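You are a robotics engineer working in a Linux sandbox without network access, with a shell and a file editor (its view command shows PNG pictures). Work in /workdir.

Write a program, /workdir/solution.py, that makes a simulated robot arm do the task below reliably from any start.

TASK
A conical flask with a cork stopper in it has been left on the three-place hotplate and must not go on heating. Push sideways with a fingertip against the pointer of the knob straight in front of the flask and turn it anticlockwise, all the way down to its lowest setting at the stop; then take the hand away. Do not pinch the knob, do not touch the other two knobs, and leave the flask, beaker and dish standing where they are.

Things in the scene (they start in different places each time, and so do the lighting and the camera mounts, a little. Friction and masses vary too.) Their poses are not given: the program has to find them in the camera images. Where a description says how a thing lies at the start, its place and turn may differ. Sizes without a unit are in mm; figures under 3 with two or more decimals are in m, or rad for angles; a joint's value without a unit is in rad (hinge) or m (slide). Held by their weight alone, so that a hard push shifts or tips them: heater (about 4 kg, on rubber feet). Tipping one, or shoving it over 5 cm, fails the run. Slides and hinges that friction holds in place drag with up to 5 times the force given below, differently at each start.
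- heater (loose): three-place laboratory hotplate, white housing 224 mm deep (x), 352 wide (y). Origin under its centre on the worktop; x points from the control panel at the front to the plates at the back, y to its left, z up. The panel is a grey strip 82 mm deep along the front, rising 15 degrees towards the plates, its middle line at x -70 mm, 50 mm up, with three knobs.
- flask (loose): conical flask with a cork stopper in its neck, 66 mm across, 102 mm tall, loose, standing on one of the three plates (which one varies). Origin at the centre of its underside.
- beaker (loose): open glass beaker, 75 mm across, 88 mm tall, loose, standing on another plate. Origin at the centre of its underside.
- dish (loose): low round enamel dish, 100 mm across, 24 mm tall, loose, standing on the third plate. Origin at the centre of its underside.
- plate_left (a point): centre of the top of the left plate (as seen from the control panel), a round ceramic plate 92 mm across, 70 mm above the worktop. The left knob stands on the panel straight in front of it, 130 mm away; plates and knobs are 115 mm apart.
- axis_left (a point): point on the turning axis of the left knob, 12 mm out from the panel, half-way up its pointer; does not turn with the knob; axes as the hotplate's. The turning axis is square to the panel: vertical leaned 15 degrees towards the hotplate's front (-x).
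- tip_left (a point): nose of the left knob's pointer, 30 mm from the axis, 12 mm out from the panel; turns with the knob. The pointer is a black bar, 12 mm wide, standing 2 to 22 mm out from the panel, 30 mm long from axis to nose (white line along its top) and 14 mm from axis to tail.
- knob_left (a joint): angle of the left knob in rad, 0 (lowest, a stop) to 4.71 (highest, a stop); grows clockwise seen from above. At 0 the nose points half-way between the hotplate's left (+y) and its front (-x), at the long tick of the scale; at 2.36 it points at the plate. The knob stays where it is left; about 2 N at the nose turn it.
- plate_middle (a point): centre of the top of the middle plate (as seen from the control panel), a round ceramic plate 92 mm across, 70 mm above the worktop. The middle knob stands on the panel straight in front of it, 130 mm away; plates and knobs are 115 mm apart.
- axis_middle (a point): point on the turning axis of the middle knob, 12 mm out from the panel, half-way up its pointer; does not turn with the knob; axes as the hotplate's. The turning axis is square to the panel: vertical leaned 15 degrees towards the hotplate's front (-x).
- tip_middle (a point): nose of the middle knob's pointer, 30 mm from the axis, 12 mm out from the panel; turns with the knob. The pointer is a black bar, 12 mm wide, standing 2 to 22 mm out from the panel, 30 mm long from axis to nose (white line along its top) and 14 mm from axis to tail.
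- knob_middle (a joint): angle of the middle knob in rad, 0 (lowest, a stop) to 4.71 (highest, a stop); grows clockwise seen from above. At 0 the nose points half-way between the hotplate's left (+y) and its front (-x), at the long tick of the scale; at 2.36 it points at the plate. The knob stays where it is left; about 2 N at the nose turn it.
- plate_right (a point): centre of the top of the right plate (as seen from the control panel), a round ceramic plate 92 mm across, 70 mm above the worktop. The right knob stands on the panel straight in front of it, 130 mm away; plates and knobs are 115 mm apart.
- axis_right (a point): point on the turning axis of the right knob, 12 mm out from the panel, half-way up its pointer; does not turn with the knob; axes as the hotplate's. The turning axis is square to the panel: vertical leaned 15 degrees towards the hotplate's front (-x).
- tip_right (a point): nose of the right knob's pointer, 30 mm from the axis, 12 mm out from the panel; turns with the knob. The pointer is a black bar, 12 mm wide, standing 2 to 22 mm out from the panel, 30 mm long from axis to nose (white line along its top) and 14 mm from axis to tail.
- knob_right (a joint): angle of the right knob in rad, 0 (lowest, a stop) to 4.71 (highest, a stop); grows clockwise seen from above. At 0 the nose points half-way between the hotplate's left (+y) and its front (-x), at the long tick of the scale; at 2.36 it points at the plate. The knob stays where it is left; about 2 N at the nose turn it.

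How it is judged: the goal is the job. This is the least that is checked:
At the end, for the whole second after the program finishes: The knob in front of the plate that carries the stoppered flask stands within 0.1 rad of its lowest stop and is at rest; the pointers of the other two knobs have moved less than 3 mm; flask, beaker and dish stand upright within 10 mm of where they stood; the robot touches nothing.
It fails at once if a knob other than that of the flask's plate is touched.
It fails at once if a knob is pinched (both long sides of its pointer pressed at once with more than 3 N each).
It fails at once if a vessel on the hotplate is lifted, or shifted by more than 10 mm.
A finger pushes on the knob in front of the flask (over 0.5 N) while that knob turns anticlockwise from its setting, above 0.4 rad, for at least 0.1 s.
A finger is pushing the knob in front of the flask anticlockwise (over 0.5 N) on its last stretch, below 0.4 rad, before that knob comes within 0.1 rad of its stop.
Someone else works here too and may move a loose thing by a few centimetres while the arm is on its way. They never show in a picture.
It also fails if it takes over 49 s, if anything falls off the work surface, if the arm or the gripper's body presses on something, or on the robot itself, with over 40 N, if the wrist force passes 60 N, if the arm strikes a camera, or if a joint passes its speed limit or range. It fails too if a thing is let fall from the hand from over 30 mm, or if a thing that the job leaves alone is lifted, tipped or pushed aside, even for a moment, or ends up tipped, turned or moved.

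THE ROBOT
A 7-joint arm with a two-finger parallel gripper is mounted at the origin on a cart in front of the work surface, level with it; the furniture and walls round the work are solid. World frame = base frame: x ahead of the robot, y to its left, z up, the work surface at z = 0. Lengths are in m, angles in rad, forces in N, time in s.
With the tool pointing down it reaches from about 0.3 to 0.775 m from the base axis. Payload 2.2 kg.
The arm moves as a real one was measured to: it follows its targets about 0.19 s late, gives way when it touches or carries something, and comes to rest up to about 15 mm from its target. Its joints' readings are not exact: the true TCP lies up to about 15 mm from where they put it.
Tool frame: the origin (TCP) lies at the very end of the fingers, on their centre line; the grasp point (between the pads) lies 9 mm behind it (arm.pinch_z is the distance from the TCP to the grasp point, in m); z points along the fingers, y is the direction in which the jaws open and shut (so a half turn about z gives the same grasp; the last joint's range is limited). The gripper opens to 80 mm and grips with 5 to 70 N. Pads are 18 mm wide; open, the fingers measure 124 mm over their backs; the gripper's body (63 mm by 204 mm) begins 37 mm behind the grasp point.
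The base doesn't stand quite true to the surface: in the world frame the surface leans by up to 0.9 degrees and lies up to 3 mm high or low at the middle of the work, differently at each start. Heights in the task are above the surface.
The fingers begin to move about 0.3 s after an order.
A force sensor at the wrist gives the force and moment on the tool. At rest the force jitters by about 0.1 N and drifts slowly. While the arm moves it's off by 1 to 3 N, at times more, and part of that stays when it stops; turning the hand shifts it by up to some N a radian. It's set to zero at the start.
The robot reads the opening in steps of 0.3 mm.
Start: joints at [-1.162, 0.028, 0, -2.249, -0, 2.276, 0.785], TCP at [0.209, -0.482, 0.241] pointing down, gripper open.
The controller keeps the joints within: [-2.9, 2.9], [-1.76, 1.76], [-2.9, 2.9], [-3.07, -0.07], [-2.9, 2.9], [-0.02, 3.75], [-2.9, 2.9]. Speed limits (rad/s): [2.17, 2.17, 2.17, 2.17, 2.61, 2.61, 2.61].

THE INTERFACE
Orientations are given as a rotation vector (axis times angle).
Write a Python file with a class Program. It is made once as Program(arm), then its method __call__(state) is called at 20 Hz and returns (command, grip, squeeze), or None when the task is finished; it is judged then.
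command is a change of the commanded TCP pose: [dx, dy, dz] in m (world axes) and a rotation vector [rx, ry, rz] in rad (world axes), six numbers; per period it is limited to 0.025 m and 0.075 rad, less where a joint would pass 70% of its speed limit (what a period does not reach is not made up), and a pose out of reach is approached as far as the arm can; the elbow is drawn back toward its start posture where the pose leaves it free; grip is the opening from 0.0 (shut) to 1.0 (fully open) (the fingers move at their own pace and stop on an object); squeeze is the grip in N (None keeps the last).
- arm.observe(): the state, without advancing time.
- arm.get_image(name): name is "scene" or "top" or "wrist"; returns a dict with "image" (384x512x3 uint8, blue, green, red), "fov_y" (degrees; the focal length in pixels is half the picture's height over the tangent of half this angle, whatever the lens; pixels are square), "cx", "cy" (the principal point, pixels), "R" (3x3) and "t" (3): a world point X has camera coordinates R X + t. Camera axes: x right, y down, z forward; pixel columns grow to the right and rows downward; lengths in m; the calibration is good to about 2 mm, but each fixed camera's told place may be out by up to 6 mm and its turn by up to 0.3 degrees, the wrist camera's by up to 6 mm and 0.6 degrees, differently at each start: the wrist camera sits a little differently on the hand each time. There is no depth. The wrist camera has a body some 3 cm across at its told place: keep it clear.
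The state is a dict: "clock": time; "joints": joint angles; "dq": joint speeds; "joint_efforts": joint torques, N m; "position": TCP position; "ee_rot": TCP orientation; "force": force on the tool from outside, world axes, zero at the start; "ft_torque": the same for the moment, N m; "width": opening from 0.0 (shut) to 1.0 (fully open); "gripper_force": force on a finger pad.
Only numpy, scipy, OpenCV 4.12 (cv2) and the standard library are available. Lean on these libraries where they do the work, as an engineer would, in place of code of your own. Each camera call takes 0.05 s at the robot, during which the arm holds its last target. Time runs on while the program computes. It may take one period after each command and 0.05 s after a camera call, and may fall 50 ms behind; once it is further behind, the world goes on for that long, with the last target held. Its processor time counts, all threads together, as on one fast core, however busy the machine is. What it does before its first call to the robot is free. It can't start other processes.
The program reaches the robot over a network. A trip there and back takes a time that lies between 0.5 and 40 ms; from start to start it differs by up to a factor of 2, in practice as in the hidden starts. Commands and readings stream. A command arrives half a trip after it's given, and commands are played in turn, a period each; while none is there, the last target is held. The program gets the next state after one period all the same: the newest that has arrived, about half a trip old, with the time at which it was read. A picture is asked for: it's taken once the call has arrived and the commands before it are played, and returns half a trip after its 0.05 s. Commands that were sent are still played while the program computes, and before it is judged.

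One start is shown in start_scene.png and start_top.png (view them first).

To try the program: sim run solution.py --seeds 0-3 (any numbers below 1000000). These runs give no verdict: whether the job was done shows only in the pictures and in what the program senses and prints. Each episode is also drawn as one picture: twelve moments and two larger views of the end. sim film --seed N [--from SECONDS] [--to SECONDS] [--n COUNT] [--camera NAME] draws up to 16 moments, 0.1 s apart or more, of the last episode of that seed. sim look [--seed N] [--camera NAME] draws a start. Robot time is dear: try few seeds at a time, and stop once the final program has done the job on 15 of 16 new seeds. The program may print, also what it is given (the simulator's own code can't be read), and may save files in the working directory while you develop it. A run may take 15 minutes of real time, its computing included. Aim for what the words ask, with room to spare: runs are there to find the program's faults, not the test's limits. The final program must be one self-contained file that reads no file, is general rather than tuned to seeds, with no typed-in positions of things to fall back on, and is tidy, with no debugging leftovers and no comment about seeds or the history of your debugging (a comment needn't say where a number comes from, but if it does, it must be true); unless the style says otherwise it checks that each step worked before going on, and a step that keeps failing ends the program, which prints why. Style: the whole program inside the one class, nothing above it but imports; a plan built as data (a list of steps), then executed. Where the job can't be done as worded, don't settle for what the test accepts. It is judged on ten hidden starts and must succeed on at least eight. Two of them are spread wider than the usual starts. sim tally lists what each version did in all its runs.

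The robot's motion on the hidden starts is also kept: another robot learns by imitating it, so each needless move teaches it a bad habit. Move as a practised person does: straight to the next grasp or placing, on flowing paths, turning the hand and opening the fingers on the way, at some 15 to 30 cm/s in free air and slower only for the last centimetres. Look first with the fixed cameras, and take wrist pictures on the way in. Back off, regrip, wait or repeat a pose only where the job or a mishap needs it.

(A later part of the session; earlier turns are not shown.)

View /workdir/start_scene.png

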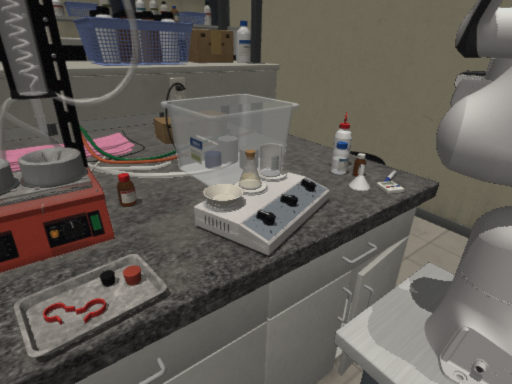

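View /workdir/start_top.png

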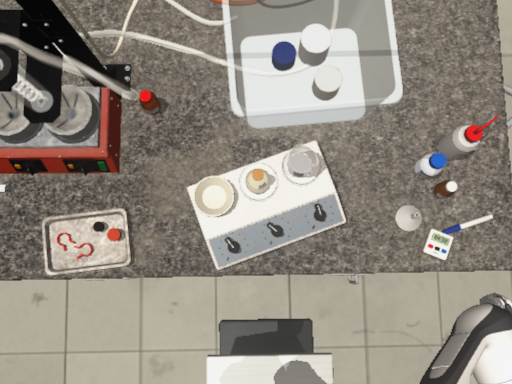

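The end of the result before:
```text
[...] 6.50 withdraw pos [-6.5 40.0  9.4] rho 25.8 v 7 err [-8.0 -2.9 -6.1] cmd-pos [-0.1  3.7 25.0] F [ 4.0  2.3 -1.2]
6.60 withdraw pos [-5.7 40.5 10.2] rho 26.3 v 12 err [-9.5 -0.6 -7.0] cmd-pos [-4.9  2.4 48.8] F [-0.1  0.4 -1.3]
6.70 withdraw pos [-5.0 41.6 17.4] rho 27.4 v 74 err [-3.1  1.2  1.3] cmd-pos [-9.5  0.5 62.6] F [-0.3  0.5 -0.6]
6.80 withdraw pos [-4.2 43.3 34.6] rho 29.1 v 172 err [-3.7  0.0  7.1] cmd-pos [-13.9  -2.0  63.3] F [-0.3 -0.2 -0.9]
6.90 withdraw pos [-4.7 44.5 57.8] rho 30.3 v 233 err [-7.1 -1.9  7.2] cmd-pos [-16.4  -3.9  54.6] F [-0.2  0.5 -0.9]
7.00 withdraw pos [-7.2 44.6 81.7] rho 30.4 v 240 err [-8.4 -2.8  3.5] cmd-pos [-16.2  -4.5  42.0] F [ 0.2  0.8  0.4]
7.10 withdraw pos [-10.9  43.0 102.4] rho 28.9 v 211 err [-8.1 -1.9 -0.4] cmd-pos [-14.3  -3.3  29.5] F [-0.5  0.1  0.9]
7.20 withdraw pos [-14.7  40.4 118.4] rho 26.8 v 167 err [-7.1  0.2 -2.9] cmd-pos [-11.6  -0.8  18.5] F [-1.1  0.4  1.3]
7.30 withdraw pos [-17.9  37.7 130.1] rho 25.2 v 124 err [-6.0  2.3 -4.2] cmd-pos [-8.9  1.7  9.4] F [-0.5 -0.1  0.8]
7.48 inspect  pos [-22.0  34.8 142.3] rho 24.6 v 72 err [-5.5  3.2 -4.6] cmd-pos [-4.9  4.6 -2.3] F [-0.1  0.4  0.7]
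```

```bash
cd /workdir; cat > kin.py <<'E'
import numpy as np
from scipy.spatial.transform import Rotation as Rot
A=[0,0,0,.0825,-.0825,0,.088];Dd=[.333,0,.316,0,.384,0,0];AL=np.array([0,-1,1,1,-1,1,1])*np.pi/2
def fk(q,L=.107+.1122):
    T=np.eye(4);zs=[];os=[]
    for a,d,al,t in zip(A,Dd,AL,q):
        c,s,ca,sa=np.cos(t),np.sin(t),np.cos(al),np.sin(al)
        T=T@np.array([[c,-s,0,a],[s*ca,c*ca,-sa,-d*sa],[s*sa,c*sa,ca,d*ca],[0,0,0,1]]);zs.append(T[:3,2]);os.append(T[:3,3])
    p=T[:3,3]+L*T[:3,2];zs=np.array(zs)
    return p,T[:3,:3]@Rot.from_euler('z',-np.pi/4).as_matrix(),np.vstack([np.cross(zs,p-np.array(os)).T,zs.T])
E
cat > t8.py <<'E'
import pickle,glob,numpy as np
from kin import *
np.set_printoptions(suppress=True,linewidth=220,precision=2,sign=' ',floatmode='fixed')
d=pickle.load(open(glob.glob('data/r0_*')[0],'rb'))
for l in d['log'][::30]: print((fk(l['st']['joints'])[0]-l['st']['position'])*1000, (Rot.from_matrix(fk(l['st']['joints'])[1])*Rot.from_rotvec(l['st']['ee_rot']).inv()).as_rotvec(degrees=True))
r=d['looks'][2][3]; rt=r*Rot.from_euler('x',np.pi)
for l in d['log'][::2]:
    st=l['st']
    if 3<st['clock']<6.7: print('%.2f'%st['clock'],r.inv().apply((rt*Rot.from_rotvec(st['ee_rot']).inv()).as_rotvec(degrees=True)),st['dq'],st['joint_efforts'])
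print(st['joints'])
E
python3 t8.py
```

View /workdir/pics/film_14_5.png

```text
[-0.00 -0.00  0.00] [-0.00  0.00  0.00]
[-0.00 -0.00 -0.00] [-0.00  0.00  0.00]
[-0.00 -0.00 -0.00] [-0.00  0.00  0.00]
[ 0.00 -0.00 -0.00] [-0.00  0.00  0.00]
[ 0.00 -0.00 -0.00] [-0.00  0.00  0.00]
3.10 [ 1.27 -0.66  0.12] [ 0.38  0.34 -0.31  0.20 -0.24  0.02  0.29] [ -0.57 -27.83   2.58  14.46   0.02   3.19   0.24]
3.20 [ 1.08 -1.00  0.12] [ 0.24  0.14 -0.22  0.07 -0.04  0.08  0.08] [ -0.41 -28.67   2.12  14.14   0.01   3.17   0.24]
3.30 [ 0.96 -1.04  0.11] [ 0.18  0.00 -0.21  0.00 -0.00  0.07 -0.00] [ -0.06 -27.86   2.00  14.07   0.20   3.15   0.22]
3.40 [ 0.96 -0.88  0.21] [ 0.15 -0.00 -0.21 -0.00 -0.00  0.07 -0.00] [  0.17 -27.95   2.02  13.88   0.53   3.10   0.02]
3.50 [ 0.99 -0.72  0.40] [ 0.16  0.00 -0.22 -0.00 -0.00  0.07  0.00] [  0.51 -27.94   2.07  13.66   0.66   3.11  -0.11]
3.60 [ 1.05 -0.57  0.55] [ 0.20  0.00 -0.24 -0.00 -0.00  0.07 -0.00] [  0.78 -27.50   2.05  13.39   0.51   3.13  -0.08]
3.70 [ 1.10 -0.42  0.58] [ 0.25  0.02 -0.29  0.00  0.00  0.09 -0.00] [  0.84 -27.06   1.86  13.35   0.06   3.12   0.11]
3.80 [ 1.08 -0.42  0.46] [ 0.30  0.07 -0.31  0.01 -0.01  0.10  0.00] [  0.65 -27.51   1.79  13.63  -0.18   3.13   0.34]
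3.90 [ 1.06 -0.54  0.28] [ 0.28  0.09 -0.25  0.04  0.00  0.06  0.03] [  0.74 -28.38   1.91  14.02   0.09   3.16   0.37]
4.00 [ 1.07 -0.58  0.10] [ 0.26  0.11 -0.18  0.10 -0.00  0.02  0.05] [  0.74 -28.83   1.75  13.98   0.56   3.16   0.35]
4.10 [ 1.09 -0.50 -0.14] [ 0.25  0.11 -0.15  0.13 -0.00 -0.00  0.06] [  0.50 -29.24   1.49  13.74   1.15   3.07   0.33]
4.20 [ 1.05 -0.33 -0.42] [ 0.22  0.09 -0.12  0.12  0.03 -0.03  0.03] [  0.35 -29.73   1.33  13.58   1.69   2.96   0.31]
4.30 [ 1.13 -0.27 -0.42] [ 0.17  0.01 -0.13  0.02  0.09 -0.00  0.00] [  1.59 -29.51   2.63  14.62   1.69   3.15   0.13]
4.40 [ 1.18 -0.26 -0.11] [ 0.16  0.01 -0.10  0.02  0.13 -0.00  0.00] [  2.14 -29.79   2.98  15.04   1.67   3.19  -0.07]
4.50 [ 1.16 -0.29  0.25] [ 0.17  0.02 -0.09  0.03  0.15  0.00  0.00] [  2.67 -30.14   3.47  15.34   1.64   3.15  -0.22]
4.60 [ 1.06 -0.28  0.59] [ 0.19  0.04 -0.08  0.07  0.17  0.00 -0.01] [  3.09 -30.42   3.84  15.22   1.59   2.98  -0.31]
4.70 [ 0.82 -0.16  0.81] [ 0.20  0.05 -0.06  0.11  0.18  0.00 -0.02] [  3.09 -30.50   3.76  14.63   1.52   2.62  -0.32]
4.80 [ 0.42  0.03  0.89] [ 0.23  0.07 -0.01  0.14  0.19  0.01  0.00] [  2.02 -30.68   2.32  13.97   1.53   2.07  -0.30]
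4.90 [-0.15  0.16  0.64] [ 0.28  0.07 -0.04  0.11  0.18 -0.01  0.00] [  0.18 -30.92   0.55  13.55   1.57   1.63  -0.12]
5.00 [-0.37  0.28  0.41] [ 0.25  0.04 -0.14  0.06  0.10 -0.00  0.00] [  0.41 -30.83   1.09  12.99   1.50   1.76  -0.07]
5.10 [-0.23  0.36  0.26] [ 0.20 -0.00 -0.18 -0.00  0.03  0.00  0.00] [  0.82 -30.62   1.29  12.65   1.54   2.10   0.00]
5.20 [ 0.05  0.48  0.07] [ 0.20 -0.00 -0.18  0.00  0.00  0.00 -0.00] [  1.05 -30.32   1.05  11.52   1.50   2.32   0.15]
5.30 [ 0.31  0.64 -0.22] [ 0.23 -0.00 -0.20 -0.00  0.00  0.01  0.00] [  1.32 -29.92   1.01  10.25   1.31   2.44   0.39]
5.40 [ 0.48  0.83 -0.43] [ 0.27  0.00 -0.23 -0.03  0.00  0.07  0.07] [  1.69 -29.50   1.17   9.09   0.87   2.42   0.43]
5.50 [ 0.35  1.04 -0.40] [ 0.33  0.00 -0.26 -0.06 -0.00  0.13  0.13] [  1.75 -28.99   0.95   7.99   0.21   2.08   0.44]
5.60 [ 0.05  1.20 -0.24] [ 0.39 -0.01 -0.29 -0.11 -0.01  0.16  0.19] [  1.31 -28.49   0.34   7.21  -0.51   1.81   0.44]
5.70 [-0.16  1.28 -0.17] [ 0.41 -0.02 -0.32 -0.14 -0.11  0.15  0.26] [  0.49 -28.42  -0.57   7.14  -0.44   1.73   0.43]
5.80 [-0.22  1.24 -0.18] [ 0.39 -0.03 -0.33 -0.18 -0.15  0.14  0.26] [ -0.16 -28.38  -1.29   7.48  -0.35   1.82   0.38]
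5.90 [-0.19  1.16 -0.18] [ 0.33 -0.04 -0.31 -0.18 -0.12  0.14  0.19] [ -0.51 -28.19  -1.71   7.90  -0.27   1.85   0.35]
6.00 [-0.14  1.03 -0.15] [ 0.23 -0.04 -0.24 -0.16 -0.05  0.11  0.07] [ -0.68 -28.26  -2.01   8.39  -0.20   1.90   0.33]
6.10 [-0.43  1.21 -0.14] [ 0.16 -0.00 -0.15 -0.03  0.00  0.08  0.01] [ -0.22 -27.51  -2.10   6.59  -0.24   1.44   0.38]
6.20 [-0.46  1.36 -0.20] [ 0.14  0.00 -0.14 -0.01  0.00  0.03  0.01] [ -0.07 -27.31  -2.19   6.15  -0.07   1.54   0.39]
6.30 [-0.43  1.50 -0.29] [ 0.14  0.01 -0.14 -0.01 -0.00  0.04  0.01] [  0.05 -27.25  -2.15   5.83   0.13   1.53   0.41]
6.40 [-0.41  1.63 -0.41] [ 0.07 -0.00 -0.05 -0.00  0.00 -0.00  0.00] [ -0.52 -28.02  -1.71   6.55   1.17   1.46   0.21]
6.50 [-0.47  1.57  0.01] [-0.06  0.00  0.10 -0.01  0.32 -0.01 -0.20] [ -1.57 -30.95   0.00   9.37   1.76   1.01  -0.50]
6.60 [-0.37  0.99  0.42] [-0.30 -0.13  0.40 -0.03  0.59 -0.27 -0.53] [ -0.83 -35.31   0.22  12.13   1.72   1.62  -0.41]
[ 0.24 -0.12 -0.03 -2.68 -0.44  2.76  1.78]
```

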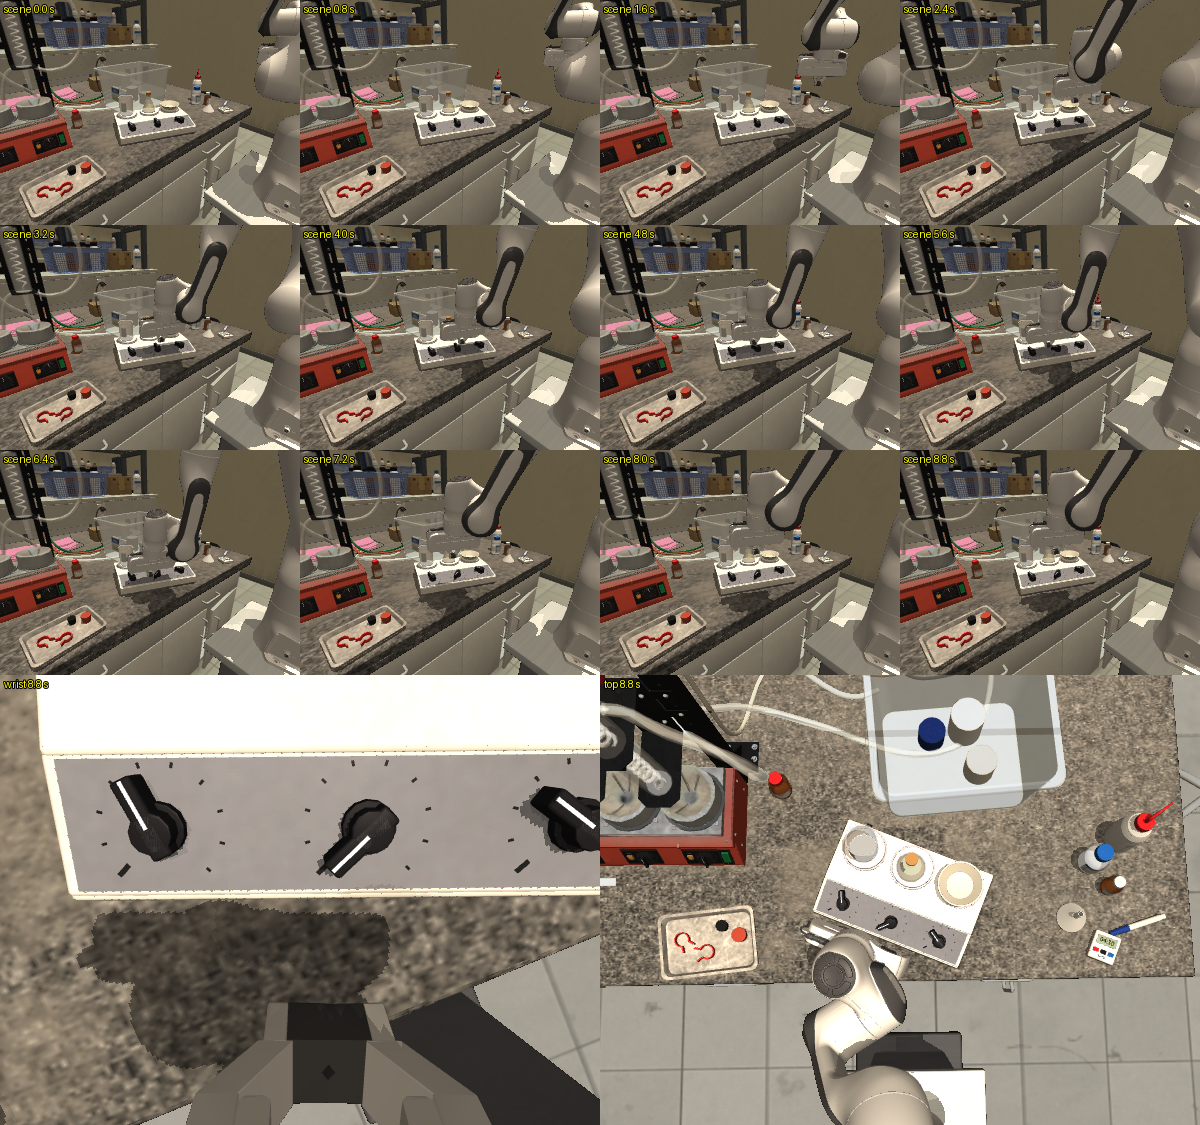

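```bash
cd /workdir; cat > t9.py <<'E'
import pickle,glob,numpy as np
from kin import *
np.set_printoptions(suppress=True,linewidth=220,precision=2,sign=' ',floatmode='fixed')
d=pickle.load(open(glob.glob('data/r0_*')[0],'rb'))
for l in d['log'][::4]:
    st=l['st'];print('%.2f'%st['clock'],st['joints'],st['dq'])
log,ims=pickle.load(open('data/e0.pkl','rb'))
for st,_,_ in log[::10]:print('%.2f'%st['clock'],st['joints'],st['dq'])
E
python3 t9.py
```

```text
0.15 [-1.16  0.03  0.00 -2.25 -0.00  2.28  0.79] [ 0.00  0.00  0.00 -0.00  0.00  0.00 -0.00]
0.35 [-1.16  0.03  0.00 -2.25 -0.00  2.28  0.79] [ 0.00 -0.00  0.01  0.00  0.00  0.00  0.00]
0.55 [-1.15  0.02  0.01 -2.26 -0.00  2.28  0.79] [ 0.09 -0.10  0.11 -0.18  0.00 -0.00  0.12]
0.75 [-1.12 -0.03  0.04 -2.33  0.00  2.29  0.83] [ 0.25 -0.37  0.23 -0.49  0.01  0.15  0.24]
0.95 [-1.06 -0.11  0.10 -2.44  0.02  2.33  0.87] [ 0.35 -0.48  0.26 -0.60  0.14  0.25  0.12]
1.15 [-0.98 -0.21  0.14 -2.56  0.05  2.38  0.88] [ 0.42 -0.43  0.24 -0.54  0.19  0.30  0.02]
1.35 [-0.89 -0.28  0.19 -2.65  0.09  2.45  0.88] [ 0.50 -0.31  0.24 -0.43  0.19  0.34  0.02]
1.55 [-0.79 -0.33  0.24 -2.73  0.12  2.52  0.89] [ 0.54 -0.15  0.26 -0.30  0.14  0.39  0.09]
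1.75 [-0.68 -0.34  0.30 -2.78  0.14  2.61  0.92] [ 0.48 -0.00  0.33 -0.18  0.03  0.42  0.21]
1.95 [-0.60 -0.32  0.38 -2.80  0.14  2.69  0.98] [ 0.31  0.18  0.46 -0.04  0.00  0.46  0.34]
2.23 [-0.58 -0.22  0.53 -2.79 -0.02  2.83  1.18] [-0.16  0.56  0.56  0.18 -1.24  0.40  1.26]
2.43 [-0.62 -0.11  0.60 -2.74 -0.22  2.88  1.38] [-0.28  0.49  0.18  0.28 -1.27  0.13  0.93]
2.72 [-0.63  0.07  0.57 -2.63 -0.64  2.88  1.71] [ 0.16  0.64 -0.28  0.40 -0.83 -0.00  0.68]
3.00 [-0.51  0.22  0.43 -2.53 -0.87  2.90  1.91] [ 0.60  0.48 -0.55  0.29 -0.56  0.07  0.58]
3.20 [-0.42  0.29  0.36 -2.49 -0.93  2.91  1.97] [ 0.24  0.14 -0.22  0.07 -0.04  0.08  0.08]
3.40 [-0.39  0.29  0.32 -2.49 -0.93  2.92  1.97] [ 0.15 -0.00 -0.21 -0.00 -0.00  0.07 -0.00]
3.60 [-0.36  0.29  0.27 -2.49 -0.93  2.94  1.97] [ 0.20  0.00 -0.24 -0.00 -0.00  0.07 -0.00]
3.80 [-0.31  0.30  0.22 -2.49 -0.93  2.95  1.97] [ 0.30  0.07 -0.31  0.01 -0.01  0.10  0.00]
4.00 [-0.25  0.32  0.17 -2.48 -0.93  2.97  1.98] [ 0.26  0.11 -0.18  0.10 -0.00  0.02  0.05]
4.20 [-0.20  0.34  0.14 -2.45 -0.93  2.97  1.99] [ 0.22  0.09 -0.12  0.12  0.03 -0.03  0.03]
4.40 [-0.16  0.34  0.11 -2.45 -0.91  2.97  1.99] [ 0.16  0.01 -0.10  0.02  0.13 -0.00  0.00]
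4.60 [-0.13  0.34  0.09 -2.44 -0.88  2.97  1.99] [ 0.19  0.04 -0.08  0.07  0.17  0.00 -0.01]
4.80 [-0.09  0.36  0.08 -2.42 -0.84  2.97  1.99] [ 0.23  0.07 -0.01  0.14  0.19  0.01  0.00]
5.00 [-0.04  0.37  0.07 -2.40 -0.81  2.97  1.99] [ 0.25  0.04 -0.14  0.06  0.10 -0.00  0.00]
5.20 [ 0.01  0.37  0.04 -2.39 -0.80  2.97  1.99] [ 0.20 -0.00 -0.18  0.00  0.00  0.00 -0.00]
5.40 [ 0.05  0.37 -0.00 -2.39 -0.80  2.97  1.99] [ 0.27  0.00 -0.23 -0.03  0.00  0.07  0.07]
5.60 [ 0.12  0.37 -0.05 -2.41 -0.80  3.00  2.02] [ 0.39 -0.01 -0.29 -0.11 -0.01  0.16  0.19]
5.80 [ 0.20  0.36 -0.12 -2.44 -0.82  3.03  2.07] [ 0.39 -0.03 -0.33 -0.18 -0.15  0.14  0.26]
6.00 [ 0.26  0.36 -0.18 -2.47 -0.85  3.05  2.10] [ 0.23 -0.04 -0.24 -0.16 -0.05  0.11  0.07]
6.20 [ 0.30  0.36 -0.21 -2.48 -0.85  3.07  2.11] [ 0.14  0.00 -0.14 -0.01  0.00  0.03  0.01]
6.40 [ 0.32  0.36 -0.24 -2.48 -0.85  3.08  2.11] [ 0.07 -0.00 -0.05 -0.00  0.00 -0.00  0.00]
6.60 [ 0.30  0.35 -0.21 -2.48 -0.79  3.06  2.06] [-0.30 -0.13  0.40 -0.03  0.59 -0.27 -0.53]
6.80 [ 0.25  0.27 -0.13 -2.51 -0.67  2.99  1.96] [-0.15 -0.70  0.35 -0.28  0.58 -0.47 -0.50]
7.00 [ 0.24  0.11 -0.08 -2.58 -0.56  2.89  1.87] [ 0.00 -0.79  0.20 -0.34  0.46 -0.46 -0.35]
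7.20 [ 0.24 -0.03 -0.05 -2.64 -0.49  2.81  1.82] [-0.00 -0.53  0.10 -0.24  0.27 -0.29 -0.21]
7.48 [ 0.24 -0.12 -0.03 -2.68 -0.44  2.76  1.78] [ 0.00 -0.17  0.03 -0.08  0.08 -0.08 -0.06]
0.00 [-1.16  0.03  0.00 -2.25  0.00  2.28  0.79] [-0.00 -0.00  0.00 -0.00  0.00 -0.00 -0.00]
0.87 [-1.14  0.01  0.02 -2.28 -0.00  2.28  0.79] [ 0.08 -0.13  0.06 -0.19  0.00  0.07 -0.00]
1.45 [-1.04 -0.17  0.10 -2.52  0.03  2.39  0.79] [ 0.23 -0.34  0.16 -0.43  0.15  0.19 -0.00]
2.03 [-0.81 -0.37  0.24 -2.76  0.14  2.50  0.88] [ 0.52 -0.22  0.34 -0.27  0.21  0.22  0.27]
2.70 [-0.53 -0.41  0.50 -2.82  0.19  2.63  1.13] [ 0.30  0.09  0.44  0.05 -0.00  0.19  0.44]
3.29 [-0.46 -0.30  0.64 -2.74  0.07  2.69  1.34] [ 0.03  0.17  0.06  0.12 -0.20  0.03  0.19]
3.79 [-0.42 -0.25  0.62 -2.70 -0.02  2.70  1.41] [ 0.13  0.03 -0.16  0.00 -0.11  0.00  0.07]
4.29 [-0.35 -0.24  0.54 -2.70 -0.07  2.70  1.45] [ 0.14  0.02 -0.15 -0.00 -0.08 -0.00  0.06]
4.88 [-0.29 -0.23  0.48 -2.70 -0.10  2.70  1.47] [ 0.11  0.01 -0.12  0.00 -0.06  0.00  0.05]
5.38 [-0.24 -0.22  0.42 -2.70 -0.13  2.70  1.49] [ 0.10  0.01 -0.11  0.00 -0.06 -0.00  0.04]
5.96 [-0.19 -0.22  0.37 -2.70 -0.16  2.70  1.51] [ 0.08  0.01 -0.09 -0.00 -0.04  0.00  0.03]
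6.46 [-0.15 -0.22  0.32 -2.70 -0.18  2.70  1.52] [ 0.07  0.01 -0.08 -0.00 -0.04 -0.00  0.02]
7.12 [-0.13 -0.19  0.29 -2.70 -0.22  2.72  1.55] [ 0.00  0.14 -0.07  0.00 -0.19  0.14  0.11]
7.79 [-0.16  0.01  0.22 -2.66 -0.49  2.86  1.71] [-0.00  0.33 -0.16  0.13 -0.49  0.17  0.31]
8.38 [-0.12  0.16  0.11 -2.59 -0.66  2.94  1.83] [ 0.13  0.10 -0.13  0.05 -0.01  0.04  0.01]
8.88 [-0.07  0.17  0.06 -2.59 -0.66  2.94  1.83] [ 0.09 -0.00 -0.09 -0.00 -0.00  0.01 -0.00]
9.54 [-0.02  0.17  0.01 -2.59 -0.66  2.94  1.83] [ 0.03  0.00 -0.03 -0.00  0.03  0.00  0.00]
10.04 [ 0.02  0.18  0.00 -2.56 -0.62  2.94  1.83] [ 0.11  0.05 -0.04  0.07  0.07 -0.00  0.00]
10.54 [ 0.08  0.20 -0.02 -2.54 -0.60  2.94  1.83] [ 0.13  0.02 -0.06  0.02  0.02 -0.00  0.00]
11.04 [ 0.15  0.21 -0.06 -2.53 -0.60  2.94  1.86] [ 0.15  0.01 -0.08 -0.00  0.00 -0.00  0.09]
11.54 [ 0.23  0.21 -0.10 -2.55 -0.61  2.94  1.91] [ 0.13 -0.00 -0.10 -0.06 -0.08  0.00  0.12]
12.04 [ 0.27  0.21 -0.16 -2.58 -0.66  2.96  1.96] [ 0.05 -0.01 -0.08 -0.06 -0.04  0.04  0.03]
12.54 [ 0.29  0.21 -0.17 -2.59 -0.66  2.96  1.96] [ 0.03 -0.00 -0.03 -0.00 -0.00  0.00 -0.00]
13.12 [ 0.31  0.21 -0.19 -2.59 -0.66  2.96  1.96] [ 0.02  0.00 -0.01 -0.00  0.00  0.00  0.00]
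13.62 [ 0.33  0.22 -0.18 -2.55 -0.62  2.97  1.96] [ 0.04  0.12  0.06  0.18  0.16  0.00 -0.01]
14.12 [ 0.34  0.26 -0.17 -2.50 -0.58  2.97  1.95] [ 0.01  0.01 -0.00  0.00  0.03  0.00 -0.02]
14.71 [ 0.35  0.27 -0.18 -2.50 -0.56  2.97  1.94] [ 0.04  0.03 -0.04  0.01  0.02  0.00 -0.01]
15.21 [ 0.38  0.29 -0.20 -2.49 -0.55  2.97  1.93] [ 0.05  0.04 -0.04  0.02  0.03  0.00 -0.02]
15.71 [ 0.40  0.31 -0.22 -2.48 -0.54  2.97  1.92] [ 0.04  0.04 -0.04  0.02  0.04  0.02 -0.02]
16.21 [ 0.42  0.33 -0.24 -2.47 -0.52  2.98  1.91] [ 0.04  0.05 -0.04  0.01  0.05  0.03 -0.03]
16.71 [ 0.44  0.36 -0.26 -2.47 -0.49  3.00  1.89] [ 0.03  0.05 -0.03  0.01  0.05  0.03 -0.04]
17.21 [ 0.45  0.38 -0.28 -2.46 -0.46  3.02  1.87] [ 0.03  0.05 -0.03  0.01  0.06  0.03 -0.04]
17.71 [ 0.47  0.40 -0.29 -2.46 -0.44  3.03  1.85] [ 0.03  0.00 -0.02 -0.00  0.06 -0.00 -0.05]
18.21 [ 0.48  0.40 -0.30 -2.46 -0.40  3.03  1.83] [ 0.03  0.00 -0.02 -0.00  0.06  0.00 -0.05]
18.88 [ 0.50  0.40 -0.31 -2.46 -0.38  3.03  1.80] [ 0.04  0.00 -0.03 -0.00  0.03  0.00 -0.03]
19.38 [ 0.56  0.31 -0.35 -2.47 -0.37  2.97  1.80] [ 0.14 -0.50 -0.07 -0.11  0.00 -0.40 -0.00]
```

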